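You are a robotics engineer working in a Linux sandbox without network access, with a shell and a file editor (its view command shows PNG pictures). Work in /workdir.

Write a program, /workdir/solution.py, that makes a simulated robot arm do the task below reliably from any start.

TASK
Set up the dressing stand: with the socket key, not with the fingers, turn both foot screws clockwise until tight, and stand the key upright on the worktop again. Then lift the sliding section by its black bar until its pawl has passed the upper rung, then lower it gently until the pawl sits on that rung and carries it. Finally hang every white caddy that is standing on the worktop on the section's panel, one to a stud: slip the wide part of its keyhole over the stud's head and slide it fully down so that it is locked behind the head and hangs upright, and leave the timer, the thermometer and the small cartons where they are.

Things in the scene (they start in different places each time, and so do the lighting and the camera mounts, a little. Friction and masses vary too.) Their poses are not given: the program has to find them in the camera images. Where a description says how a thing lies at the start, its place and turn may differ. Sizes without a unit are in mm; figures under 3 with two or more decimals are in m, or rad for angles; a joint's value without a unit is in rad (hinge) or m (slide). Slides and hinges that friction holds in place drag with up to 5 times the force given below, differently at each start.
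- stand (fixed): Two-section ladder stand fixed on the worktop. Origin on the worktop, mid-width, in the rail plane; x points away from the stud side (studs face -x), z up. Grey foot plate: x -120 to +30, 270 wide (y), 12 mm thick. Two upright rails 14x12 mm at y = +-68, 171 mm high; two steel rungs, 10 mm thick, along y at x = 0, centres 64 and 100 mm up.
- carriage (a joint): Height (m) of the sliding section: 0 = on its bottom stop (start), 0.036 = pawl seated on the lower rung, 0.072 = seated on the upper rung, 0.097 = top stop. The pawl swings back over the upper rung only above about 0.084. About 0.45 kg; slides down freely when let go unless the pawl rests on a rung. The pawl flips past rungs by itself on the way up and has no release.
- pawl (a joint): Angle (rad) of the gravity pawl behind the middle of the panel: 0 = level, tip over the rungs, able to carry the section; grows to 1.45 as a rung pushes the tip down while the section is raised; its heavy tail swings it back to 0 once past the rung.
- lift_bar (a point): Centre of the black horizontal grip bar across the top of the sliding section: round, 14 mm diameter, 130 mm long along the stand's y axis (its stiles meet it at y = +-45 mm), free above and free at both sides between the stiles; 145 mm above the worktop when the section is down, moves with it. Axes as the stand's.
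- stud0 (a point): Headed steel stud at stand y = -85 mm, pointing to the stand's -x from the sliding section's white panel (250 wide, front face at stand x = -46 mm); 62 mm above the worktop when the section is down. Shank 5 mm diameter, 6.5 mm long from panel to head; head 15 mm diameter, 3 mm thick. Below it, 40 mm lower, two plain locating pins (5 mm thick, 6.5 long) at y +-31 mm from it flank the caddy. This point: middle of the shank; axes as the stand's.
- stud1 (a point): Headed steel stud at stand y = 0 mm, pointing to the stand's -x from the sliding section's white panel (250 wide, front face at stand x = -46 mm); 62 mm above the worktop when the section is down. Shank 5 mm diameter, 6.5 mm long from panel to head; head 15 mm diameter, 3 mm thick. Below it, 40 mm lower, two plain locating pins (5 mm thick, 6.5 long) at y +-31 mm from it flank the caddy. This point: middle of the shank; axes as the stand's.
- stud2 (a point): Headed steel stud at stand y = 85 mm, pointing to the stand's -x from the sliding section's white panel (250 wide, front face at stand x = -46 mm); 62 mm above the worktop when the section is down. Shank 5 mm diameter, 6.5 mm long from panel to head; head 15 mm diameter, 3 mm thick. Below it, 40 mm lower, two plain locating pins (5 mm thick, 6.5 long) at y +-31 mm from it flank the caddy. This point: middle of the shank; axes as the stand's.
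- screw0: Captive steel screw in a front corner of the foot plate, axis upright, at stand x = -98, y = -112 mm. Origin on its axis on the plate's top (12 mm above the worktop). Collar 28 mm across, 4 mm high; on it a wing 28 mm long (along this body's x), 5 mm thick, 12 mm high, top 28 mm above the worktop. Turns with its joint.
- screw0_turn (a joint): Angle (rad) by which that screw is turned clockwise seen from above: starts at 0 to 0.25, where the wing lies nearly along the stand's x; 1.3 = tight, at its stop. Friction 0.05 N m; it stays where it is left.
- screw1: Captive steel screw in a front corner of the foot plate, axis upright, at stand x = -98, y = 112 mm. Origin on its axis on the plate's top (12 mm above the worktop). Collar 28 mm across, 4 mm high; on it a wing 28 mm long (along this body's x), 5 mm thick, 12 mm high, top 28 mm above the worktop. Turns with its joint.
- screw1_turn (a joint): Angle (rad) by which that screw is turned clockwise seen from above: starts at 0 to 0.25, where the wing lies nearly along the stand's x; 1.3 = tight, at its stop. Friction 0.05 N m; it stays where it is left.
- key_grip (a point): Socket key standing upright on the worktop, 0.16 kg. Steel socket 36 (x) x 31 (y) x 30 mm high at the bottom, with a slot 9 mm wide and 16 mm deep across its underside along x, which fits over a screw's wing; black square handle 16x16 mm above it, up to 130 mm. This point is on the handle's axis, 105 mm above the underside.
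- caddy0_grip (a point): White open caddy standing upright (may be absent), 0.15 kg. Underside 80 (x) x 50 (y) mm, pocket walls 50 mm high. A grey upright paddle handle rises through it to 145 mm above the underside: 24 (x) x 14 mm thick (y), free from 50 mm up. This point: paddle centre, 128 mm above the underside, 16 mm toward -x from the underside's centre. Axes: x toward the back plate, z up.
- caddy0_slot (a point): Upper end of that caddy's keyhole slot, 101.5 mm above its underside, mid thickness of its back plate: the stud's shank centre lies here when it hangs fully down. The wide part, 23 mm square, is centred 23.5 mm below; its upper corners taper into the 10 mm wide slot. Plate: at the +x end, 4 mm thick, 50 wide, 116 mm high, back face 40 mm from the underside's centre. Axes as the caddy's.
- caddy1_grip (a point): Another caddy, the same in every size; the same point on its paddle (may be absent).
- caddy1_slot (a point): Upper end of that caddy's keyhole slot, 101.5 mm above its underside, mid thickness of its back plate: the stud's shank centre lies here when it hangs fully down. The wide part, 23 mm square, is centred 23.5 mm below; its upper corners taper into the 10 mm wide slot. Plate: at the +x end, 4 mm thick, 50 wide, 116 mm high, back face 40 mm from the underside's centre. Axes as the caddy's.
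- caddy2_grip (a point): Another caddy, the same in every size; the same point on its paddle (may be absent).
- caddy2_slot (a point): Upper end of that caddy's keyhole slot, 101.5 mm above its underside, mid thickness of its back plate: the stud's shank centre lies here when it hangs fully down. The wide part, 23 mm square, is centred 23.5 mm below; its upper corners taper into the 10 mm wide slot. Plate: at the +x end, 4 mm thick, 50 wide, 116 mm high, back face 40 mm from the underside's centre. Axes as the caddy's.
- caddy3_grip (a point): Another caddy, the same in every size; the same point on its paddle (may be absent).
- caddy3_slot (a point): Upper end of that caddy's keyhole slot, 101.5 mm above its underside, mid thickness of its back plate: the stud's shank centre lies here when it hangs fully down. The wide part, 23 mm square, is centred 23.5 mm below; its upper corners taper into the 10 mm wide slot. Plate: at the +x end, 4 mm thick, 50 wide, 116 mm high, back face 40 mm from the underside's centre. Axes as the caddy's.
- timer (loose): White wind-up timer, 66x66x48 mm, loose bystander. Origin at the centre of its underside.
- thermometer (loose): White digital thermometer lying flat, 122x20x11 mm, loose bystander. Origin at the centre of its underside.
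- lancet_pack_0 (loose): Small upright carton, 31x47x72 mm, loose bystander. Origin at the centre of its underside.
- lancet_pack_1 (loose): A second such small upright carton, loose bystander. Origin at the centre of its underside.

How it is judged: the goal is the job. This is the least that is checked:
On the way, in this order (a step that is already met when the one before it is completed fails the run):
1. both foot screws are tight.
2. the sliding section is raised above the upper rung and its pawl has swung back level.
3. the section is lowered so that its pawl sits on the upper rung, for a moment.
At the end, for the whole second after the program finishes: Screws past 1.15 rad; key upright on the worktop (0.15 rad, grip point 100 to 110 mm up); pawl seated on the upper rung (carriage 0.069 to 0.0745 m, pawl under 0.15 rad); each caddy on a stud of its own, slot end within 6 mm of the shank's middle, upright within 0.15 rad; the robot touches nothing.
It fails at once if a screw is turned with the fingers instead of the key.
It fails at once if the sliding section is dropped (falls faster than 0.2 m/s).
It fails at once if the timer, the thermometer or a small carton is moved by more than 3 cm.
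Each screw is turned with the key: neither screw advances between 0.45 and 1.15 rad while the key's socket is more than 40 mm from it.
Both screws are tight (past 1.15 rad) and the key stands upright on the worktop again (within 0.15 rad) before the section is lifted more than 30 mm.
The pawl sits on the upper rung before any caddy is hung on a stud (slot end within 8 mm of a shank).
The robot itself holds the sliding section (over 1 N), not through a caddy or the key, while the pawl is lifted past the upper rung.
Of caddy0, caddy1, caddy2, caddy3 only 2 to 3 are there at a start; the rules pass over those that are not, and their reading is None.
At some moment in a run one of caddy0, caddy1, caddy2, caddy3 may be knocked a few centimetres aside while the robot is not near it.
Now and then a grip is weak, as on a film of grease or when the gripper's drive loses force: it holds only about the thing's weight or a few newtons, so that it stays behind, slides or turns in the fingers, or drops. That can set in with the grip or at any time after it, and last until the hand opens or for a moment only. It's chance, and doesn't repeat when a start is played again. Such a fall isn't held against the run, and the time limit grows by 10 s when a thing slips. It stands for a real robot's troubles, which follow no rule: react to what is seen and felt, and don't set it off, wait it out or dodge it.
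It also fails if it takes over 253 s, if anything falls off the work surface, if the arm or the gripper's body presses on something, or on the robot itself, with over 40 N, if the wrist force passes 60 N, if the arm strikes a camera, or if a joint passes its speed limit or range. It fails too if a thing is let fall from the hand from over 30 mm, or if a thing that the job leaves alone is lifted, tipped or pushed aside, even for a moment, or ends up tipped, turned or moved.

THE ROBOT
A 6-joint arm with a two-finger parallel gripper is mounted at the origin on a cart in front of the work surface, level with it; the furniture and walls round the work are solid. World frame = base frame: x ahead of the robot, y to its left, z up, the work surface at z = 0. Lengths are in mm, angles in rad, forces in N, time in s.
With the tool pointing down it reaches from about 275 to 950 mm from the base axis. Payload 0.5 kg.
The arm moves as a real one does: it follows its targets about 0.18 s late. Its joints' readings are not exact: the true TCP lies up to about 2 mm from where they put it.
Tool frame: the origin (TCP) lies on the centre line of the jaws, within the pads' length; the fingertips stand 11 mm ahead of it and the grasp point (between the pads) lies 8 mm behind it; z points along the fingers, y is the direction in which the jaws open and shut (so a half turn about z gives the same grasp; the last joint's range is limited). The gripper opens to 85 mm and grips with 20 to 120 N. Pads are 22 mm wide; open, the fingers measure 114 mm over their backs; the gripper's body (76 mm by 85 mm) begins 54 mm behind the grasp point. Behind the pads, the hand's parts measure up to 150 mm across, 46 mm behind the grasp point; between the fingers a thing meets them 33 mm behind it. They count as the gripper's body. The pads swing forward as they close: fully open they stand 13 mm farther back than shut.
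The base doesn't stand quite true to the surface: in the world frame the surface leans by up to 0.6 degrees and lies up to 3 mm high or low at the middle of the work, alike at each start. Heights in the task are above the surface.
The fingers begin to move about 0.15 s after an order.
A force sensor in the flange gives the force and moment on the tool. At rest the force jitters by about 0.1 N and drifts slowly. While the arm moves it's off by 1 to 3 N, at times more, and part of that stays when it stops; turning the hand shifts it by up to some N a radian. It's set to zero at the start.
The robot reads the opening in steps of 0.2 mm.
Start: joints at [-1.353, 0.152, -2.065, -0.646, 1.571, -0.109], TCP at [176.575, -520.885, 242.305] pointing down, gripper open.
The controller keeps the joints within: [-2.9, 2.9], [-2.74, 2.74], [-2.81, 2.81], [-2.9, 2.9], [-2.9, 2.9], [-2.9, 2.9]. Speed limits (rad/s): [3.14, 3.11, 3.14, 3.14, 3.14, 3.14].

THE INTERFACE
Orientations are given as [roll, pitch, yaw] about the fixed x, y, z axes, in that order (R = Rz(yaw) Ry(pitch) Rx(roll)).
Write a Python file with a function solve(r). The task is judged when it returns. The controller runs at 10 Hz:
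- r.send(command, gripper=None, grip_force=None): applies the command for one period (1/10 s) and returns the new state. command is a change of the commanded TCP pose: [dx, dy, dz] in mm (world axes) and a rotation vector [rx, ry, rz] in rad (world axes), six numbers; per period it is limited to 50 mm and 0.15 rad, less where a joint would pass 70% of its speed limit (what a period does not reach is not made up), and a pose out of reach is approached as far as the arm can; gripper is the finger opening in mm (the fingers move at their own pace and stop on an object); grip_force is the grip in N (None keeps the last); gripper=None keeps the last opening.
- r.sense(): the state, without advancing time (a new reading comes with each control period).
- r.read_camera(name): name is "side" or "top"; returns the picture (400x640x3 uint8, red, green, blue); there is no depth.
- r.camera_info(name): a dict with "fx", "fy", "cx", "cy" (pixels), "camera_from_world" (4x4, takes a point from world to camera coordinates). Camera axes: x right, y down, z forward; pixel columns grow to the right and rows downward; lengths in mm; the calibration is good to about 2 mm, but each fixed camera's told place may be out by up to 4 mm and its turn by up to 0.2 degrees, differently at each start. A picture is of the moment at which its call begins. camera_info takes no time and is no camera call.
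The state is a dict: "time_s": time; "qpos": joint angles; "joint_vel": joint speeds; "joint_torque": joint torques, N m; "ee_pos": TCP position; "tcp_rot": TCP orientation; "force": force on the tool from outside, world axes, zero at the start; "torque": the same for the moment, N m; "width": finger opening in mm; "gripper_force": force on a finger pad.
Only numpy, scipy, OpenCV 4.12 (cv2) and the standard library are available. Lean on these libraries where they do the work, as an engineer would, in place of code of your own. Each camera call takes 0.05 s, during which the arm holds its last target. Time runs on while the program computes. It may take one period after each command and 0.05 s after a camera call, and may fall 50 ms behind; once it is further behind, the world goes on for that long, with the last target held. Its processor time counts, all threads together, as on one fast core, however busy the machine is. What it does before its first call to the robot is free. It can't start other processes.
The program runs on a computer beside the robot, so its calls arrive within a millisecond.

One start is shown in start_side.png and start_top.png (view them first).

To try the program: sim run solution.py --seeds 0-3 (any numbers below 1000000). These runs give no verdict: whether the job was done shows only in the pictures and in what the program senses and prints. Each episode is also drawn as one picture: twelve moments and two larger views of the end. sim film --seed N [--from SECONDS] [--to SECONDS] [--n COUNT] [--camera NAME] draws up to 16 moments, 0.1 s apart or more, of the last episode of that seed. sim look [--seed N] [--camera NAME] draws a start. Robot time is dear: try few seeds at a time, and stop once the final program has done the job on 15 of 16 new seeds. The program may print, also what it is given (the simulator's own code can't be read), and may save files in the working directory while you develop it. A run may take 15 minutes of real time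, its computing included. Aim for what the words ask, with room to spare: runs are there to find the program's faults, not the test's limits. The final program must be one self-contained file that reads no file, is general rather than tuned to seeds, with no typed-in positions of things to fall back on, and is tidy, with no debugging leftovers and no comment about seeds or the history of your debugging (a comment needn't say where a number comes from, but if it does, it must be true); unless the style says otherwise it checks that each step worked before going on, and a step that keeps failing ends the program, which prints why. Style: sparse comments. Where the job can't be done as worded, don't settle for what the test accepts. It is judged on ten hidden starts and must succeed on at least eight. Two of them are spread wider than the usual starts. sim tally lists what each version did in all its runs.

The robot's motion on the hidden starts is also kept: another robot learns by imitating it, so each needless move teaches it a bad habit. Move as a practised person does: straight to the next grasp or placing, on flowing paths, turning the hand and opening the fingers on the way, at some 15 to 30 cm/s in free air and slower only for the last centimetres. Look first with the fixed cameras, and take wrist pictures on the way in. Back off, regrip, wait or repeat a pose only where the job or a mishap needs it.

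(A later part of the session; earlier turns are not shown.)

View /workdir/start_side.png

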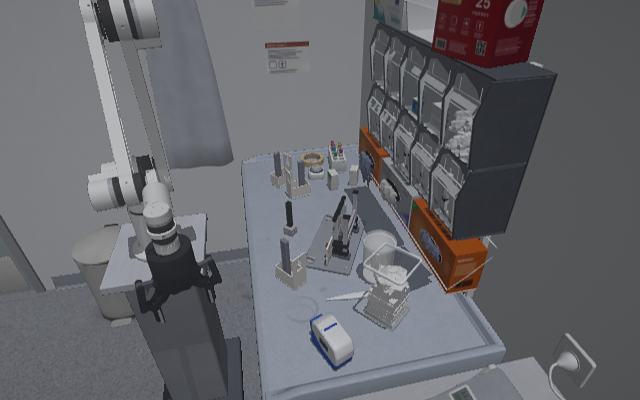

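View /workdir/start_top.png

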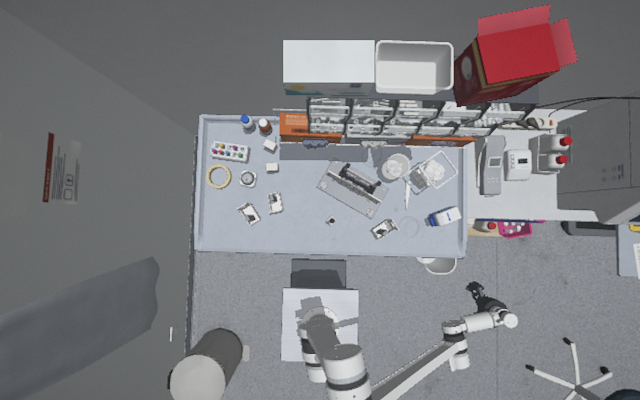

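```bash
cd /workdir; cat > exp1.py <<'E'
import numpy as np,pickle,cv2
from scipy.spatial.transform import Rotation as Ro
class A:
    def __init__(a,r):
        a.r=r;a.s=r.sense();a.c=np.array([176.575,-520.885,242.305,-1.244]);a.log=[];a.pics=[];a.tag=''
    def step(a,c,g=None,f=None):
        c=np.array(c,float);d=c-a.c;a.c=c;a.s=a.r.send([*d[:3],0,0,d[3]],g,f);a.log.append(dict(a.s,c=c,tag=a.tag))
    def go(a,c,v=250,g=None):
        c=np.array(c,float);c0=a.c.copy();n=max(2,int(np.ceil(15*max(np.linalg.norm((c-c0)[:3])/v,abs(c[3]-c0[3])/1.2))))
        for i in range(1,n+1):
            u=i/n;a.step(c0+(c-c0)*u*u*(3-2*u),g)
    def wait(a,n,g=None,f=None):
        for _ in range(n):a.step(a.c,g,f)
    def pic(a,t):
        a.pics.append((t,a.r.sense(),a.r.read_camera('side'),a.r.read_camera('top')))
    def touch(a,d,n,F):
        a.wait(3);f0=a.s['force']
        for _ in range(n):
            a.step(a.c+d)
            if np.linalg.norm(a.s['force']-f0)>F:break
        a.wait(4)
def solve(r):
    a=A(r)
    try:
        K=np.array([477.6,-41.2]);ky=-0.63;S=np.array([615.3,71.7]);sy=0.557
        Rm=np.array([[np.cos(sy),-np.sin(sy)],[np.sin(sy),np.cos(sy)]])
        a.tag='approach';a.go([*K,200,ky],g=45);a.wait(4);a.pic('above')
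        a.go([*K,97,ky],120);a.wait(4);a.pic('open')
        a.tag='close';a.wait(10,0,80);a.pic('closed')
        a.tag='lift';a.go([*K,137,ky],100);a.wait(5);a.pic('lift')
        for y in (0,0.8,1.57):
            a.go([*K,137,y]);a.wait(4);a.pic('y%.1f'%y)
        for i,p in enumerate([K,(350,-150),(350,350),(480,330)]):
            a.tag='mv';a.go([*p,115,0]);a.go([*p,103,0],50);a.tag='touch%d'%i;a.touch(np.array([0,0,-0.5,0]),30,6);a.tag='mv';a.go([*p,125,0],100)
        a.go([450,100,137,sy])
        P=S+Rm@[-98,-112]
        for o in (5,-5,0):
            p=P+Rm@[0,o]
            a.tag='mv';a.go([*p,137,sy-0.12],150);a.wait(4);a.pic('screw%d'%o);a.go([*p,129,sy-0.12],50);a.tag='wing%d'%o;a.touch(np.array([0,0,-0.5,0]),30,8);a.pic('on%d'%o)
            if o: a.tag='mv';a.go([*p,137,sy-0.12],50)
        if a.c[2]<117:
            a.tag='turn';t0=a.s['torque'][2];f0=a.s['force']
            for i in range(50):
                a.step(a.c+[0,0,0,-0.035])
                if abs(a.s['torque'][2]-t0)>0.7 or np.linalg.norm(a.s['force']-f0)>30:break
            a.wait(4);a.pic('turned')
    finally:
        pickle.dump((a.log,a.pics),open('/workdir/data/e1.pkl','wb'))
E
sim run exp1.py --seeds 3; cat > plog.py <<'E'
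import pickle,numpy as np,sys
np.set_printoptions(suppress=True,linewidth=200)
L,P=pickle.load(open(sys.argv[1],'rb'))[:2]
for s in L:
    if any(s['tag'].startswith(t) for t in sys.argv[2:]):
        print('%.1f'%s['time_s'],s['tag'],'c',s['c'][:3].round(1),round(s['c'][3],2),'e',(s['ee_pos']-s['c'][:3]).round(1),'F',s['force'].round(1),'M',s['torque'].round(3),'w %.1f g %.0f'%(s['width'],s['gripper_force']))
E
python3 plog.py data/e1.pkl close lift touch wing turn
```

```text
seed 3: ran (47.9 s)
  peaks (forces smoothed over 0.04 s; joint_speed as a share of its limit): {'wrist_N': 14.97, 'joint_speed': 0.35}
seed 3 drawn, picture: /workdir/pics/film_26_3.png
1 run
5.9 close c [477.6 -41.2  97. ] -0.63 e [ 0.1 -0.   0.2] F [-0.5  0.2 -0.1] M [-0.006  0.009 -0.002] w 45.0 g 0
6.0 close c [477.6 -41.2  97. ] -0.63 e [ 0.1 -0.   0.1] F [-0.6  0.  -0.3] M [-0.002 -0.003 -0.003] w 39.1 g 0
6.1 close c [477.6 -41.2  97. ] -0.63 e [ 0.1 -0.   0.1] F [-0.3 -0.  -0.2] M [-0.003  0.005  0.   ] w 24.2 g 0
6.2 close c [477.6 -41.2  97. ] -0.63 e [ 0.2 -0.   0.2] F [-0.8 -0.2  1.8] M [-0.069  0.144  0.001] w 14.9 g 78
6.3 close c [477.6 -41.2  97. ] -0.63 e [ 0.2 -0.   0.2] F [-0.7 -0.3  1.6] M [-0.08   0.146 -0.001] w 14.9 g 78
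6.4 close c [477.6 -41.2  97. ] -0.63 e [ 0.2 -0.   0.2] F [-0.6 -0.1  1.6] M [-0.069  0.14  -0.007] w 14.9 g 78
6.5 close c [477.6 -41.2  97. ] -0.63 e [ 0.2 -0.   0.2] F [-0.7  0.2  1.5] M [-0.08   0.146  0.001] w 14.9 g 78
6.6 close c [477.6 -41.2  97. ] -0.63 e [ 0.2 -0.   0.2] F [-0.8  0.   1.7] M [-0.076  0.144  0.001] w 14.9 g 78
6.7 close c [477.6 -41.2  97. ] -0.63 e [ 0.2 -0.   0.2] F [-0.7 -0.1  1.8] M [-0.07   0.142 -0.004] w 14.9 g 78
6.8 close c [477.6 -41.2  97. ] -0.63 e [ 0.2 -0.   0.2] F [-0.7 -0.4  1.6] M [-0.073  0.143 -0.001] w 14.9 g 78
7.0 lift c [477.6 -41.2 100. ] -0.63 e [ 0.2 -0.  -2.8] F [-0.5 -0.2  1.6] M [-0.072  0.146  0.006] w 14.9 g 78
7.1 lift c [477.6 -41.2 107.4] -0.63 e [ -0.2   0.1 -10.2] F [1.3 0.  3.9] M [-0.089 -0.258  0.003] w 14.9 g 78
7.2 lift c [477.6 -41.2 117. ] -0.63 e [ -2.8   0.6 -18. ] F [-0.6  0.1 -3. ] M [ 0.011  0.028 -0.005] w 14.9 g 78
7.3 lift c [477.6 -41.2 126.6] -0.63 e [ -3.8   0.9 -19.7] F [-0.8  0.  -3.1] M [ 0.009  0.035 -0.009] w 14.9 g 78
7.4 lift c [477.6 -41.2 134. ] -0.63 e [ -3.1   0.7 -16.4] F [-1.   0.3 -2.8] M [ 0.004  0.013 -0.003] w 14.9 g 78
7.5 lift c [477.6 -41.2 137. ] -0.63 e [-1.1  0.3 -9. ] F [ 0.5  0.  -1.6] M [-0.004 -0.011 -0.001] w 14.9 g 78
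7.6 lift c [477.6 -41.2 137. ] -0.63 e [-0.1  0.1 -2.7] F [-0.6 -0.2 -1.3] M [ 0.003  0.001 -0.008] w 14.9 g 78
7.7 lift c [477.6 -41.2 137. ] -0.63 e [-0.1  0.1 -0.8] F [-0.5  0.  -1.8] M [ 0.002  0.004 -0.001] w 14.9 g 78
7.8 lift c [477.6 -41.2 137. ] -0.63 e [-0.5  0.1 -0.8] F [-0.6 -0.2 -2.2] M [0.007 0.01  0.003] w 14.9 g 78
7.9 lift c [477.6 -41.2 137. ] -0.63 e [-0.5  0.1 -0.8] F [-0.7  0.2 -2. ] M [0.005 0.012 0.001] w 14.9 g 78
8.0 lift c [477.6 -41.2 137. ] -0.63 e [-0.3  0.1 -0.8] F [-0.5  0.3 -2.1] M [-0.002  0.008 -0.002] w 14.9 g 78
8.2 lift c [477.6 -41.2 137. ] -0.6 e [-0.1  0.  -0.1] F [-0.6  0.  -2.2] M [ 0.005  0.005 -0.012] w 14.9 g 78
8.3 lift c [477.6 -41.2 137. ] -0.53 e [-0.   0.  -0.1] F [-1.   0.3 -1.4] M [-0.008  0.011 -0.009] w 14.9 g 78
8.4 lift c [477.6 -41.2 137. ] -0.43 e [-0.  0. -0.] F [-1.  -0.9 -1.7] M [-0.013  0.012 -0.005] w 14.9 g 78
8.5 lift c [477.6 -41.2 137. ] -0.32 e [-0.  0. -0.] F [-0.6 -0.  -1.9] M [ 0.004  0.022 -0.005] w 14.9 g 78
8.6 lift c [477.6 -41.2 137. ] -0.2 e [-0.  0. -0.] F [-0.5  0.4 -1.7] M [-0.     0.016  0.005] w 14.9 g 78
8.7 lift c [477.6 -41.2 137. ] -0.1 e [-0.  0. -0.] F [-0.9  0.3 -2.1] M [-0.001  0.015 -0.003] w 14.9 g 78
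8.8 lift c [477.6 -41.2 137. ] -0.03 e [-0.  0. -0.] F [-1.5  0.2 -2.1] M [ 0.001  0.015 -0.005] w 14.9 g 78
8.9 lift c [477.6 -41.2 137. ] 0.0 e [-0.  0. -0.] F [-0.9 -0.4 -2.6] M [-0.003  0.017  0.003] w 14.9 g 78
9.0 lift c [477.6 -41.2 137. ] 0.0 e [-0.  0. -0.] F [-0.4 -0.4 -2.3] M [-0.006  0.019  0.001] w 14.9 g 78
9.1 lift c [477.6 -41.2 137. ] 0.0 e [-0.  0. -0.] F [-0.8  0.3 -2.2] M [-0.001  0.02  -0.005] w 14.9 g 78
9.2 lift c [477.6 -41.2 137. ] 0.0 e [-0.  0. -0.] F [-1.3 -0.1 -2.4] M [0.001 0.015 0.002] w 14.9 g 78
9.3 lift c [477.6 -41.2 137. ] 0.0 e [-0.  0. -0.] F [-1.5  0.1 -1.8] M [ 0.002  0.017 -0.001] w 14.9 g 78
9.5 lift c [477.6 -41.2 137. ] 0.02 e [-0.   0.  -0.1] F [-1.3 -0.3 -1.8] M [-0.     0.023 -0.001] w 14.9 g 78
9.6 lift c [477.6 -41.2 137. ] 0.07 e [-0.  0. -0.] F [-1.5 -0.2 -1.8] M [0.002 0.014 0.   ] w 14.9 g 78
9.7 lift c [477.6 -41.2 137. ] 0.15 e [-0.   0.  -0.1] F [-1.6 -0.3 -2. ] M [0.004 0.017 0.007] w 14.9 g 78
9.8 lift c [477.6 -41.2 137. ] 0.24 e [-0.  0. -0.] F [-1.6  0.2 -1.8] M [-0.002  0.014 -0.004] w 14.9 g 78
9.9 lift c [477.6 -41.2 137. ] 0.35 e [-0.  0. -0.] F [-1.2 -0.6 -1.5] M [-0.001  0.027 -0.005] w 14.9 g 78
10.0 lift c [477.6 -41.2 137. ] 0.45 e [-0.  0. -0.] F [-1.4 -0.3 -2.9] M [0.002 0.014 0.001] w 14.9 g 78
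10.1 lift c [477.6 -41.2 137. ] 0.56 e [-0.  0. -0.] F [-1.   0.3 -2.3] M [-0.003  0.014  0.001] w 14.9 g 78
10.2 lift c [477.6 -41.2 137. ] 0.65 e [-0.  0. -0.] F [-2.  -0.2 -1.9] M [-0.002  0.03   0.001] w 14.9 g 78
10.3 lift c [477.6 -41.2 137. ] 0.73 e [-0.  0. -0.] F [-2.  -1.1 -1.5] M [-0.001  0.017  0.   ] w 14.9 g 78
10.4 lift c [477.6 -41.2 137. ] 0.78 e [-0.   0.  -0.1] F [-1.7  0.1 -2.7] M [-0.008  0.02  -0.   ] w 14.9 g 78
10.5 lift c [477.6 -41.2 137. ] 0.8 e [-0.  0. -0.] F [-2.5 -0.5 -1.3] M [-0.001  0.021  0.004] w 14.9 g 78
10.6 lift c [477.6 -41.2 137. ] 0.8 e [-0.   0.  -0.1] F [-1.7 -0.5 -2.2] M [ 0.001  0.026 -0.001] w 14.9 g 78
10.7 lift c [477.6 -41.2 137. ] 0.8 e [-0.  0. -0.] F [-1.4 -0.7 -2.3] M [-0.001  0.025  0.005] w 14.9 g 78
10.8 lift c [477.6 -41.2 137. ] 0.8 e [-0.  0. -0.] F [-1.7 -0.5 -2.2] M [-0.007  0.021  0.001] w 14.9 g 78
10.9 lift c [477.6 -41.2 137. ] 0.8 e [-0.  0. -0.] F [-1.6 -0.9 -2.4] M [-0.006  0.019  0.007] w 14.9 g 78
11.1 lift c [477.6 -41.2 137. ] 0.82 e [-0.  0. -0.] F [-1.4 -0.6 -2.1] M [-0.001  0.019  0.003] w 14.9 g 78
11.2 lift c [477.6 -41.2 137. ] 0.88 e [-0.  0. -0.] F [-1.5 -0.  -2. ] M [-0.001  0.031  0.   ] w 14.9 g 78
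11.3 lift c [477.6 -41.2 137. ] 0.97 e [-0.   0.  -0.1] F [-1.9 -0.9 -3. ] M [-0.003  0.03   0.   ] w 14.9 g 78
11.4 lift c [477.6 -41.2 137. ] 1.07 e [-0.  0. -0.] F [-1.6 -0.4 -3. ] M [-0.007  0.036  0.004] w 14.9 g 78
11.5 lift c [477.6 -41.2 137. ] 1.18 e [-0.  0. -0.] F [-1.9 -0.6 -2.4] M [-0.005  0.033  0.005] w 14.9 g 78
11.6 lift c [477.6 -41.2 137. ] 1.3 e [-0.  0. -0.] F [-1.6 -1.  -2.3] M [-0.002  0.031  0.006] w 14.9 g 78
11.7 lift c [477.6 -41.2 137. ] 1.4 e [-0.  0. -0.] F [-1.9 -0.9 -1.9] M [-0.013  0.033  0.002] w 14.9 g 78
11.8 lift c [477.6 -41.2 137. ] 1.49 e [-0.  0. -0.] F [-2.4 -0.7 -2.8] M [-0.01   0.031  0.001] w 14.9 g 78
11.9 lift c [477.6 -41.2 137. ] 1.55 e [-0.  0. -0.] F [-1.  -1.1 -1.8] M [-0.009  0.026  0.007] w 14.9 g 78
12.0 lift c [477.6 -41.2 137. ] 1.57 e [-0.   0.  -0.1] F [-1.3 -0.7 -2.5] M [-0.008  0.026  0.016] w 14.9 g 78
12.1 lift c [477.6 -41.2 137. ] 1.57 e [-0.  0. -0.] F [-1.8 -1.6 -1.9] M [-0.012  0.024  0.014] w 14.9 g 78
12.2 lift c [477.6 -41.2 137. ] 1.57 e [-0.  0. -0.] F [-1.9 -1.4 -2.2] M [-0.013  0.023  0.017] w 14.9 g 78
12.3 lift c [477.6 -41.2 137. ] 1.57 e [-0.  0. -0.] F [-1.7 -1.3 -2.1] M [-0.01   0.027  0.003] w 14.9 g 78
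12.4 lift c [477.6 -41.2 137. ] 1.57 e [-0.  0. -0.] F [-1.5 -1.4 -1.9] M [-0.013  0.027  0.013] w 14.9 g 78
15.0 touch0 c [477.6 -41.2 103. ] 0.0 e [ 0.1 -0.   1.6] F [-1.4  0.  -2.2] M [-0.005  0.019 -0.002] w 14.9 g 78
15.1 touch0 c [477.6 -41.2 103. ] 0.0 e [-0.1 -0.   0.2] F [-1.4 -0.4 -1.6] M [ 0.     0.022 -0.008] w 14.9 g 78
15.2 touch0 c [477.6 -41.2 103. ] 0.0 e [ 0.1 -0.   0.2] F [-1.1 -0.4 -1.6] M [-0.006  0.008 -0.007] w 14.9 g 78
15.3 touch0 c [477.6 -41.2 102.5] 0.0 e [ 0.2 -0.1  0.8] F [-1.3 -0.3 -1.6] M [-0.007  0.018  0.004] w 14.9 g 78
15.4 touch0 c [477.6 -41.2 102. ] 0.0 e [ 0.2 -0.1  1.1] F [-1.2 -0.1 -1.7] M [-0.002  0.016  0.001] w 14.9 g 78
15.5 touch0 c [477.6 -41.2 101.5] 0.0 e [ 0.1 -0.   1. ] F [-0.9  0.  -1.7] M [ 0.     0.016 -0.006] w 14.9 g 78
15.6 touch0 c [477.6 -41.2 101. ] 0.0 e [ 0.  -0.   0.9] F [-1.1  0.2 -2.1] M [ 0.001  0.011 -0.004] w 14.9 g 78
15.7 touch0 c [477.6 -41.2 100.5] 0.0 e [-0.  -0.   0.8] F [-0.6 -0.1 -1.6] M [0.002 0.011 0.001] w 14.9 g 78
15.8 touch0 c [477.6 -41.2 100. ] 0.0 e [ 0.  -0.   0.8] F [-0.7 -0.2 -1.6] M [ 0.003  0.01  -0.001] w 14.9 g 78
15.9 touch0 c [477.6 -41.2  99.5] 0.0 e [ 0.  -0.   0.8] F [-1.3 -0.1 -1.6] M [-0.001  0.011 -0.005] w 14.9 g 78
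16.0 touch0 c [477.6 -41.2  99. ] 0.0 e [ 0.  -0.   0.8] F [-0.7 -0.3 -1.5] M [-0.002  0.007 -0.006] w 14.9 g 78
16.1 touch0 c [477.6 -41.2  98.5] 0.0 e [-0.  -0.   0.8] F [-0.9 -0.  -2. ] M [-0.002  0.013  0.   ] w 14.9 g 78
16.2 touch0 c [477.6 -41.2  98. ] 0.0 e [-0.  -0.   0.8] F [-1.1 -0.2 -1.6] M [ 0.001  0.01  -0.007] w 14.9 g 78
16.3 touch0 c [477.6 -41.2  97.5] 0.0 e [-0.  -0.   0.8] F [-0.9 -0.2 -1.1] M [-0.002  0.013 -0.004] w 14.9 g 78
16.4 touch0 c [477.6 -41.2  97. ] 0.0 e [-0.  -0.   0.8] F [-1.5 -0.4 -1.4] M [-0.005  0.012 -0.003] w 14.9 g 78
16.5 touch0 c [477.6 -41.2  96.5] 0.0 e [-0.  -0.   0.8] F [-1.3 -0.2 -1.4] M [-0.003  0.015  0.003] w 14.9 g 78
16.6 touch0 c [477.6 -41.2  96. ] 0.0 e [ 0.3 -0.1  1.1] F [-2.3  0.3  2.1] M [0.075 0.2   0.014] w 14.9 g 78
16.7 touch0 c [477.6 -41.2  95.5] 0.0 e [ 0.7 -0.2  1.6] F [-3.  -0.   7.1] M [0.161 0.453 0.018] w 14.9 g 79
16.8 touch0 c [477.6 -41.2  95.5] 0.0 e [ 1.  -0.2  1.6] F [-3.4  0.3  9.5] M [0.235 0.648 0.009] w 14.9 g 79
16.9 touch0 c [477.6 -41.2  95.5] 0.0 e [ 1.2 -0.3  1.6] F [-3.7  0.4 10.9] M [0.271 0.727 0.02 ] w 14.9 g 80
17.0 touch0 c [477.6 -41.2  95.5] 0.0 e [ 1.3 -0.3  1.6] F [-4.   0.5 11.3] M [0.276 0.76  0.017] w 14.9 g 80
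17.1 touch0 c [477.6 -41.2  95.5] 0.0 e [ 1.3 -0.3  1.6] F [-4.1  0.3 11.1] M [0.286 0.777 0.015] w 14.9 g 80
19.2 touch1 c [ 350. -150.  103.] 0.0 e [0.1 0.2 1.9] F [-0.8 -0.3 -2.4] M [0.004 0.019 0.   ] w 14.9 g 78
19.3 touch1 c [ 350. -150.  103.] 0.0 e [-0.1  0.3  0.2] F [-1.2  0.  -1.5] M [ 0.009  0.019 -0.008] w 14.9 g 78
19.4 touch1 c [ 350. -150.  103.] 0.0 e [0.1 0.1 0.2] F [-1.1 -0.5 -1.6] M [0.005 0.012 0.002] w 14.9 g 78
19.5 touch1 c [ 350.  -150.   102.5] 0.0 e [ 0.2 -0.1  0.9] F [-1.3 -0.4 -1.5] M [-0.002  0.014 -0.001] w 14.9 g 78
19.6 touch1 c [ 350. -150.  102.] 0.0 e [ 0.3 -0.2  1.2] F [-1.2 -0.2 -1.5] M [ 0.004  0.018 -0.005] w 14.9 g 78
19.7 touch1 c [ 350.  -150.   101.5] 0.0 e [ 0.2 -0.1  1.1] F [-0.6  0.1 -1.4] M [ 0.003  0.004 -0.005] w 14.9 g 78
19.8 touch1 c [ 350. -150.  101.] 0.0 e [-0.1  0.   0.8] F [-0.9 -0.3 -1.6] M [ 0.003  0.019 -0.002] w 14.9 g 78
19.9 touch1 c [ 350.  -150.   100.5] 0.0 e [-0.1  0.   0.8] F [-1.2  0.2 -1.2] M [-0.003  0.007 -0.006] w 14.9 g 78
20.0 touch1 c [ 350. -150.  100.] 0.0 e [-0.  -0.   0.8] F [-1.2  0.6 -1. ] M [ 0.003  0.006 -0.002] w 14.9 g 78
20.1 touch1 c [ 350.  -150.    99.5] 0.0 e [-0.  -0.   0.8] F [-1.  -0.  -1.8] M [ 0.003  0.006 -0.007] w 14.9 g 78
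20.2 touch1 c [ 350. -150.   99.] 0.0 e [-0.  -0.   0.8] F [-1.1  0.1 -1.7] M [ 0.004  0.008 -0.002] w 14.9 g 78
20.3 touch1 c [ 350.  -150.    98.5] 0.0 e [-0.  -0.   0.8] F [-1.5  0.3 -1.6] M [0.002 0.017 0.   ] w 14.9 g 78
20.4 touch1 c [ 350. -150.   98.] 0.0 e [-0.  -0.   0.8] F [-1.5  0.2 -1.8] M [0.003 0.016 0.001] w 14.9 g 78
20.5 touch1 c [ 350.  -150.    97.5] 0.0 e [-0.  -0.   0.8] F [-1.4  0.2 -1.7] M [ 0.     0.013 -0.003] w 14.9 g 78
20.6 touch1 c [ 350. -150.   97.] 0.0 e [-0.  -0.   0.8] F [-1.2 -0.  -1.6] M [ 0.001  0.017 -0.005] w 14.9 g 78
20.7 touch1 c [ 350.  -150.    96.5] 0.0 e [-0.  -0.   0.8] F [-1.5 -0.1 -1.5] M [ 0.006  0.009 -0.007] w 14.9 g 78
20.8 touch1 c [ 350. -150.   96.] 0.0 e [ 0.2 -0.2  1.1] F [-1.9  0.5  2.3] M [0.165 0.161 0.   ] w 14.9 g 78
20.9 touch1 c [ 350.  -150.    95.5] 0.0 e [ 0.7 -0.4  1.5] F [-2.7  0.7  7.9] M [0.36  0.448 0.009] w 14.9 g 79
21.0 touch1 c [ 350.  -150.    95.5] 0.0 e [ 1.1 -0.6  1.5] F [-3.4  1.6 12.3] M [0.536 0.673 0.014] w 14.9 g 80
21.1 touch1 c [ 350.  -150.    95.5] 0.0 e [ 1.3 -0.7  1.5] F [-3.8  1.6 14.1] M [0.614 0.778 0.019] w 14.9 g 80
21.2 touch1 c [ 350.  -150.    95.5] 0.0 e [ 1.3 -0.7  1.5] F [-3.5  1.7 13.9] M [0.628 0.783 0.011] w 14.9 g 80
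21.3 touch1 c [ 350.  -150.    95.5] 0.0 e [ 1.3 -0.8  1.5] F [-3.9  1.6 14.2] M [0.645 0.805 0.007] w 14.9 g 80
25.4 touch2 c [350. 350. 103.] 0.0 e [0.7 0.4 1.9] F [-1.1  0.2 -1.7] M [-0.004  0.007  0.004] w 14.9 g 78
25.5 touch2 c [350. 350. 103.] 0.0 e [0.9 0.7 0.9] F [-1.3 -0.2 -1.9] M [-0.013  0.008  0.001] w 14.9 g 78
25.6 touch2 c [350. 350. 103.] 0.0 e [1.1 0.9 1. ] F [-1.3 -0.1 -1.8] M [-0.008  0.01  -0.006] w 14.9 g 78
25.7 touch2 c [350.  350.  102.5] 0.0 e [1.2 1.  1.6] F [-1.3 -0.3 -1.8] M [-0.021  0.019 -0.004] w 14.9 g 78
25.8 touch2 c [350. 350. 102.] 0.0 e [1.  0.8 1.8] F [-1.   0.2 -1.4] M [ 0.006  0.009 -0.001] w 14.9 g 78
25.9 touch2 c [350.  350.  101.5] 0.0 e [0.5 0.4 1.3] F [-1.  -0.3 -1.4] M [-0.009  0.012 -0.008] w 14.9 g 78
26.0 touch2 c [350. 350. 101.] 0.0 e [0.2 0.2 1. ] F [-1.   0.2 -2.1] M [-0.006 -0.002  0.004] w 14.9 g 78
26.1 touch2 c [350.  350.  100.5] 0.0 e [0.1 0.1 0.9] F [-0.9  0.5 -2.2] M [-0.003  0.013 -0.006] w 14.9 g 78
26.2 touch2 c [350. 350. 100.] 0.0 e [0.2 0.2 1. ] F [-1.3  0.3  0.9] M [-0.055  0.072 -0.002] w 14.9 g 78
26.3 touch2 c [350.  350.   99.5] 0.0 e [0.5 0.4 1.5] F [-2.  -0.3  3.8] M [-0.212  0.192 -0.011] w 14.9 g 79
26.4 touch2 c [350. 350.  99.] 0.0 e [0.8 0.6 2. ] F [-2.4 -0.7  8. ] M [-0.313  0.334 -0.009] w 14.9 g 79
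26.5 touch2 c [350. 350.  99.] 0.0 e [1.1 0.8 1.9] F [-3.  -0.9 10.9] M [-0.445  0.448 -0.015] w 14.9 g 80
26.6 touch2 c [350. 350.  99.] 0.0 e [1.3 0.9 2. ] F [-3.  -1.1 12. ] M [-0.508  0.482 -0.019] w 14.9 g 80
26.7 touch2 c [350. 350.  99.] 0.0 e [1.3 0.9 1.9] F [-3.2 -1.  11.9] M [-0.514  0.49  -0.012] w 14.9 g 80
26.8 touch2 c [350. 350.  99.] 0.0 e [1.3 0.9 2. ] F [-2.9 -1.3 11.9] M [-0.528  0.509 -0.01 ] w 14.9 g 80
28.5 touch3 c [480. 330. 103.] 0.0 e [-0.4  0.1  1.7] F [-1.   0.4 -2.1] M [-0.     0.008 -0.004] w 14.9 g 78
28.6 touch3 c [480. 330. 103.] 0.0 e [-0.1  0.1  0.4] F [-1.   0.  -1.9] M [-0.003  0.013 -0.004] w 14.9 g 78
28.7 touch3 c [480. 330. 103.] 0.0 e [0.2 0.2 0.4] F [-1.2  0.4 -1.8] M [-0.004  0.009  0.002] w 14.9 g 78
28.8 touch3 c [480.  330.  102.5] 0.0 e [0.3 0.2 1. ] F [-1.2  0.1 -1.5] M [-0.003  0.012 -0.001] w 14.9 g 78
28.9 touch3 c [480. 330. 102.] 0.0 e [0.5 0.2 1.4] F [-0.9  0.3 -1.6] M [0.005 0.01  0.002] w 14.9 g 78
29.0 touch3 c [480.  330.  101.5] 0.0 e [0.5 0.2 1.3] F [-0.9  0.1 -1.8] M [-0.008  0.012 -0.005] w 14.9 g 78
29.1 touch3 c [480. 330. 101.] 0.0 e [0.5 0.2 1.2] F [-1.   0.1 -1.7] M [-0.008  0.009  0.001] w 14.9 g 78
29.2 touch3 c [480.  330.  100.5] 0.0 e [0.6 0.2 1.3] F [-1.3  0.1 -1.9] M [-0.007  0.016  0.004] w 14.9 g 78
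29.3 touch3 c [480. 330. 100.] 0.0 e [0.7 0.3 1.3] F [-1.2  0.1 -1.4] M [-0.003  0.018 -0.003] w 14.9 g 78
29.4 touch3 c [480.  330.   99.5] 0.0 e [0.7 0.4 1.4] F [-1.2  0.3 -1.2] M [-0.011  0.004 -0.001] w 14.9 g 78
29.5 touch3 c [480. 330.  99.] 0.0 e [0.8 0.4 1.5] F [-1.3  0.2 -1.6] M [-0.009 -0.001  0.001] w 14.9 g 78
29.6 touch3 c [480.  330.   98.5] 0.0 e [0.9 0.5 1.6] F [-1.2  0.1 -0.2] M [-0.041  0.041 -0.004] w 14.9 g 78
29.7 touch3 c [480. 330.  98.] 0.0 e [1.2 0.6 2.1] F [-1.5 -0.3  2.9] M [-0.153  0.19  -0.012] w 14.9 g 78
29.8 touch3 c [480.  330.   97.5] 0.0 e [1.5 0.8 2.5] F [-2.6 -0.5  6.7] M [-0.275  0.342 -0.002] w 14.9 g 79
29.9 touch3 c [480.  330.   97.5] 0.0 e [1.8 0.9 2.5] F [-2.5 -1.1  9.2] M [-0.399  0.468 -0.011] w 14.9 g 79
30.0 touch3 c [480.  330.   97.5] 0.0 e [1.9 1.  2.5] F [-2.7 -1.3 10.1] M [-0.444  0.511 -0.014] w 14.9 g 79
30.1 touch3 c [480.  330.   97.5] 0.0 e [1.9 1.  2.5] F [-2.8 -1.1 10.1] M [-0.451  0.522 -0.01 ] w 14.9 g 79
30.2 touch3 c [480.  330.   97.5] 0.0 e [1.9 1.  2.5] F [-2.9 -1.3 10.1] M [-0.458  0.532 -0.008] w 14.9 g 79
35.3 wing5 c [588.7 -70.9 129. ] 0.44 e [ 1.  -0.2  2.3] F [-1.7  0.  -1.4] M [-0.005  0.017  0.003] w 14.9 g 78
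35.4 wing5 c [588.7 -70.9 129. ] 0.44 e [ 1.4 -0.3  1.2] F [-1.6 -0.1 -1.6] M [-0.002  0.017  0.004] w 14.9 g 78
35.5 wing5 c [588.7 -70.9 129. ] 0.44 e [ 1.6 -0.4  1.3] F [-1.9 -0.4 -1.5] M [ 0.003  0.009 -0.009] w 14.9 g 78
35.6 wing5 c [588.7 -70.9 128.5] 0.44 e [ 1.3 -0.3  1.5] F [-1.8 -0.4 -1.5] M [0.005 0.017 0.001] w 14.9 g 78
35.7 wing5 c [588.7 -70.9 128. ] 0.44 e [ 0.7 -0.2  1.6] F [-1.3 -0.5 -1.3] M [-0.003  0.008  0.002] w 14.9 g 78
35.8 wing5 c [588.7 -70.9 127.5] 0.44 e [ 0.4 -0.1  1.3] F [-1.2 -0.5 -1.5] M [-0.002  0.019 -0.008] w 14.9 g 78
35.9 wing5 c [588.7 -70.9 127. ] 0.44 e [ 0.2 -0.   1. ] F [-1.2 -0.1 -1.7] M [-0.     0.017 -0.001] w 14.9 g 78
36.0 wing5 c [588.7 -70.9 126.5] 0.44 e [ 0.1 -0.   0.9] F [-1.1  0.1 -1.4] M [-0.003  0.023 -0.005] w 14.9 g 78
36.1 wing5 c [588.7 -70.9 126. ] 0.44 e [ 0.1 -0.   0.9] F [-1.3 -0.  -1.8] M [0.004 0.019 0.006] w 14.9 g 78
36.2 wing5 c [588.7 -70.9 125.5] 0.44 e [ 0.  -0.   0.9] F [-1.4  0.1 -1.7] M [-0.003  0.019  0.   ] w 14.9 g 78
36.3 wing5 c [588.7 -70.9 125. ] 0.44 e [ 0.  -0.   0.9] F [-1.3  0.  -1.5] M [0.006 0.013 0.003] w 14.9 g 78
36.4 wing5 c [588.7 -70.9 124.5] 0.44 e [ 0.  -0.   0.8] F [-1.6 -0.3 -1.8] M [0.004 0.017 0.005] w 14.9 g 78
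36.5 wing5 c [588.7 -70.9 124. ] 0.44 e [ 0.  -0.   0.8] F [-1.7 -0.2 -1.3] M [-0.     0.02   0.008] w 14.9 g 78
36.6 wing5 c [588.7 -70.9 123.5] 0.44 e [0.  0.  0.8] F [-1.6 -0.2 -1.6] M [-0.002  0.02  -0.005] w 14.9 g 78
36.7 wing5 c [588.7 -70.9 123. ] 0.44 e [ 0.  -0.   0.8] F [-1.7  0.1 -1.6] M [0.004 0.02  0.002] w 14.9 g 78
36.8 wing5 c [588.7 -70.9 122.5] 0.44 e [0.  0.  0.8] F [-1.4 -0.3 -1.6] M [ 0.005  0.025 -0.004] w 14.9 g 78
36.9 wing5 c [588.7 -70.9 122. ] 0.44 e [ 0.  -0.   0.8] F [-1.7 -0.5 -1.6] M [-0.003  0.023 -0.001] w 14.9 g 78
37.0 wing5 c [588.7 -70.9 121.5] 0.44 e [0.  0.  0.8] F [-1.7 -0.5 -1.7] M [ 0.001  0.018 -0.002] w 14.9 g 78
37.1 wing5 c [588.7 -70.9 121. ] 0.44 e [0.  0.  0.8] F [-1.1 -0.3 -1.5] M [0.    0.016 0.003] w 14.9 g 78
37.2 wing5 c [588.7 -70.9 120.5] 0.44 e [ 0.  -0.   0.8] F [-1.   0.2 -1.7] M [0.01  0.014 0.002] w 14.9 g 78
37.3 wing5 c [588.7 -70.9 120. ] 0.44 e [ 0.  -0.   0.8] F [-1.2  0.1 -1.2] M [0.001 0.014 0.002] w 14.9 g 78
37.4 wing5 c [588.7 -70.9 119.5] 0.44 e [0.  0.  0.8] F [-1.  -0.2 -1.2] M [0.004 0.018 0.004] w 14.9 g 78
37.5 wing5 c [588.7 -70.9 119. ] 0.44 e [0.  0.  0.8] F [-0.9 -0.1 -1.4] M [0.004 0.01  0.004] w 14.9 g 78
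37.6 wing5 c [588.7 -70.9 118.5] 0.44 e [0.  0.  0.8] F [-1.2 -0.4 -1.3] M [0.003 0.012 0.005] w 14.9 g 78
37.7 wing5 c [588.7 -70.9 118. ] 0.44 e [0.  0.  0.8] F [-1.  -0.4 -1.7] M [-0.004  0.013  0.001] w 14.9 g 78
37.8 wing5 c [588.7 -70.9 117.5] 0.44 e [ 0.  -0.   0.8] F [-1.5 -0.1 -1.2] M [-0.003  0.012 -0.004] w 14.9 g 78
37.9 wing5 c [588.7 -70.9 117. ] 0.44 e [ 0.  -0.   0.8] F [-1.3 -0.2 -1.5] M [-0.     0.02   0.001] w 14.9 g 78
38.0 wing5 c [588.7 -70.9 116.5] 0.44 e [-0.   0.   0.8] F [-1.6 -0.1 -1.6] M [-0.003  0.01  -0.003] w 14.9 g 78
38.1 wing5 c [588.7 -70.9 116. ] 0.44 e [0.  0.  0.8] F [-1.8 -0.2 -1.7] M [-0.001  0.016  0.008] w 14.9 g 78
38.2 wing5 c [588.7 -70.9 115.5] 0.44 e [-0.   0.   0.8] F [-1.6 -0.5 -1.3] M [-0.002  0.021  0.   ] w 14.9 g 78
38.3 wing5 c [588.7 -70.9 115. ] 0.44 e [0.  0.  0.8] F [-1.3 -0.5 -1.2] M [-0.003  0.018 -0.006] w 14.9 g 78
38.4 wing5 c [588.7 -70.9 114.5] 0.44 e [ 0.  -0.   0.8] F [-1.5 -0.4 -1.8] M [-0.001  0.023 -0.003] w 14.9 g 78
38.5 wing5 c [588.7 -70.9 114. ] 0.44 e [0.  0.  0.8] F [-1.3 -0.5 -1.5] M [-0.     0.024  0.001] w 14.9 g 78
38.6 wing5 c [588.7 -70.9 114. ] 0.44 e [-0.   0.   0.3] F [-1.4 -0.5 -1.6] M [-0.01   0.015  0.005] w 14.9 g 78
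38.7 wing5 c [588.7 -70.9 114. ] 0.44 e [-0.  0.  0.] F [-1.2 -0.4 -1.5] M [ 0.001  0.018 -0.008] w 14.9 g 78
38.8 wing5 c [588.7 -70.9 114. ] 0.44 e [-0.  0.  0.] F [-1.3 -0.5 -1.4] M [-0.001  0.021 -0.001] w 14.9 g 78
38.9 wing5 c [588.7 -70.9 114. ] 0.44 e [0. 0. 0.] F [-1.3 -0.3 -1.4] M [-0.005  0.011 -0.001] w 14.9 g 78
40.8 wing-5 c [594.  -79.4 129. ] 0.44 e [ 0.8 -0.2  2.2] F [-1.6  0.  -1.5] M [-0.003  0.02   0.001] w 14.9 g 78
40.9 wing-5 c [594.  -79.4 129. ] 0.44 e [ 1.1 -0.3  1.1] F [-1.8 -0.2 -1.8] M [0.005 0.017 0.005] w 14.9 g 78
41.0 wing-5 c [594.  -79.4 129. ] 0.44 e [ 1.4 -0.3  1.1] F [-1.4 -0.2 -1.3] M [0.002 0.014 0.003] w 14.9 g 78
41.1 wing-5 c [594.  -79.4 128.5] 0.44 e [ 1.5 -0.4  1.7] F [-1.6 -0.3 -1.5] M [-0.001  0.021  0.006] w 14.9 g 78
41.2 wing-5 c [594.  -79.4 128. ] 0.44 e [ 1.4 -0.3  2.1] F [-1.2 -0.3 -1.3] M [0.005 0.011 0.002] w 14.9 g 78
41.3 wing-5 c [594.  -79.4 127.5] 0.44 e [ 0.7 -0.2  1.6] F [-1.5 -0.4 -1.4] M [0.005 0.016 0.001] w 14.9 g 78
41.4 wing-5 c [594.  -79.4 127. ] 0.44 e [ 0.3 -0.1  1.1] F [-1.4 -0.3 -1.7] M [-0.001  0.009  0.004] w 14.9 g 78
41.5 wing-5 c [594.  -79.4 126.5] 0.44 e [ 0.2 -0.   1. ] F [-1.3 -0.  -2. ] M [ 0.     0.011 -0.   ] w 14.9 g 78
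41.6 wing-5 c [594.  -79.4 126. ] 0.44 e [ 0.1 -0.   0.9] F [-0.9 -0.  -1.8] M [ 0.003  0.014 -0.002] w 14.9 g 78
41.7 wing-5 c [594.  -79.4 125.5] 0.44 e [ 0.1 -0.   0.9] F [-1.8 -0.5 -1.8] M [0.002 0.014 0.001] w 14.9 g 78
41.8 wing-5 c [594.  -79.4 125. ] 0.44 e [ 0.  -0.   0.9] F [-1.2 -0.4 -1.6] M [-0.001  0.013  0.005] w 14.9 g 78
41.9 wing-5 c [594.  -79.4 124.5] 0.44 e [ 0.  -0.   0.9] F [-1.6 -0.5 -1.4] M [-0.001  0.02   0.002] w 14.9 g 78
42.0 wing-5 c [594.  -79.4 124. ] 0.44 e [ 0.  -0.   0.8] F [-1.7 -0.5 -1.3] M [-0.005  0.016  0.003] w 14.9 g 78
42.1 wing-5 c [594.  -79.4 123.5] 0.44 e [ 0.  -0.   0.8] F [-1.3 -0.5 -1.3] M [-0.003  0.02   0.   ] w 14.9 g 78
42.2 wing-5 c [594.  -79.4 123. ] 0.44 e [ 0.3 -0.1  1.2] F [-1.9 -0.4  1. ] M [0.043 0.129 0.008] w 14.9 g 78
42.3 wing-5 c [594.  -79.4 122.5] 0.44 e [ 0.6 -0.1  1.7] F [-2.2 -0.3  3.6] M [0.081 0.198 0.007] w 14.9 g 79
42.4 wing-5 c [594.  -79.4 122. ] 0.44 e [ 0.9 -0.2  2.1] F [-2.9  0.4  6.9] M [0.145 0.33  0.005] w 14.9 g 79
42.5 wing-5 c [594.  -79.4 122. ] 0.44 e [ 1.2 -0.3  2.1] F [-3.1  0.   8.7] M [0.192 0.428 0.017] w 14.9 g 79
42.6 wing-5 c [594.  -79.4 122. ] 0.44 e [ 1.3 -0.3  2.1] F [-3.1  0.1  9.1] M [0.212 0.474 0.012] w 14.9 g 79
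42.7 wing-5 c [594.  -79.4 122. ] 0.44 e [ 1.4 -0.3  2.1] F [-3.1  0.3  9.6] M [0.222 0.499 0.019] w 14.9 g 79
42.8 wing-5 c [594.  -79.4 122. ] 0.44 e [ 1.4 -0.3  2.1] F [-3.3 -0.   9.5] M [0.228 0.526 0.015] w 14.9 g 79
44.5 wing0 c [591.3 -75.2 129. ] 0.44 e [ 0.5 -0.1  4.6] F [-1.3  0.1 -1.9] M [-0.002  0.016  0.001] w 14.9 g 78
44.6 wing0 c [591.3 -75.2 129. ] 0.44 e [-0.1  0.   1.5] F [-1.5 -0.3 -1.8] M [0.004 0.023 0.006] w 14.9 g 78
44.7 wing0 c [591.3 -75.2 129. ] 0.44 e [-0.1  0.   0.5] F [-1.5 -0.3 -2.1] M [-0.002  0.017  0.001] w 14.9 g 78
44.8 wing0 c [591.3 -75.2 128.5] 0.44 e [-0.   0.   0.9] F [-1.1  0.1 -1.6] M [-0.001  0.024  0.   ] w 14.9 g 78
44.9 wing0 c [591.3 -75.2 128. ] 0.44 e [ 0.1 -0.   1.1] F [-1.5 -0.1 -1.8] M [-0.001  0.025  0.002] w 14.9 g 78
45.0 wing0 c [591.3 -75.2 127.5] 0.44 e [ 0.1 -0.   1.1] F [-1.7 -0.  -1.9] M [-0.     0.025  0.006] w 14.9 g 78
45.1 wing0 c [591.3 -75.2 127. ] 0.44 e [ 0.2 -0.   1.1] F [-1.7 -0.5 -2. ] M [ 0.    0.02 -0.  ] w 14.9 g 78
45.2 wing0 c [591.3 -75.2 126.5] 0.44 e [ 0.  -0.   0.9] F [-1.4 -0.5 -1.7] M [0.001 0.015 0.005] w 14.9 g 78
45.3 wing0 c [591.3 -75.2 126. ] 0.44 e [-0.1  0.   0.8] F [-1.2 -0.3 -1.9] M [-0.     0.019  0.004] w 14.9 g 78
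45.4 wing0 c [591.3 -75.2 125.5] 0.44 e [-0.   0.   0.8] F [-1.4 -0.1 -1.5] M [0.    0.014 0.006] w 14.9 g 78
45.5 wing0 c [591.3 -75.2 125. ] 0.44 e [-0.   0.   0.8] F [-1.9  0.1 -1.3] M [-0.006  0.018  0.001] w 14.9 g 78
45.6 wing0 c [591.3 -75.2 124.5] 0.44 e [-0.   0.   0.8] F [-1.8 -0.1 -1.6] M [-0.003  0.014  0.002] w 14.9 g 78
45.7 wing0 c [591.3 -75.2 124. ] 0.44 e [-0.   0.   0.8] F [-1.6 -0.2 -1.7] M [0.001 0.017 0.004] w 14.9 g 78
45.8 wing0 c [591.3 -75.2 123.5] 0.44 e [-0.   0.   0.8] F [-1.2 -0.1 -1.6] M [0.004 0.021 0.006] w 14.9 g 78
45.9 wing0 c [591.3 -75.2 123. ] 0.44 e [ 0.3 -0.1  1.2] F [-2.2 -0.2  1.1] M [0.044 0.115 0.005] w 14.9 g 78
46.0 wing0 c [591.3 -75.2 122.5] 0.44 e [ 0.6 -0.1  1.7] F [-2.  -0.1  3.9] M [0.068 0.204 0.009] w 14.9 g 79
46.1 wing0 c [591.3 -75.2 122. ] 0.44 e [ 0.9 -0.2  2.1] F [-2.9 -0.   6.7] M [0.118 0.324 0.006] w 14.9 g 79
46.2 wing0 c [591.3 -75.2 122. ] 0.44 e [ 1.2 -0.3  2.1] F [-3.2  0.   8.9] M [0.151 0.425 0.009] w 14.9 g 79
46.3 wing0 c [591.3 -75.2 122. ] 0.44 e [ 1.3 -0.3  2.1] F [-3.3  0.1  9.4] M [0.156 0.463 0.012] w 14.9 g 79
46.4 wing0 c [591.3 -75.2 122. ] 0.44 e [ 1.4 -0.3  2.1] F [-3.5 -0.   9.4] M [0.179 0.511 0.014] w 14.9 g 80
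46.5 wing0 c [591.3 -75.2 122. ] 0.44 e [ 1.4 -0.3  2.1] F [-3.2  0.1  9.5] M [0.192 0.527 0.008] w 14.9 g 80
```

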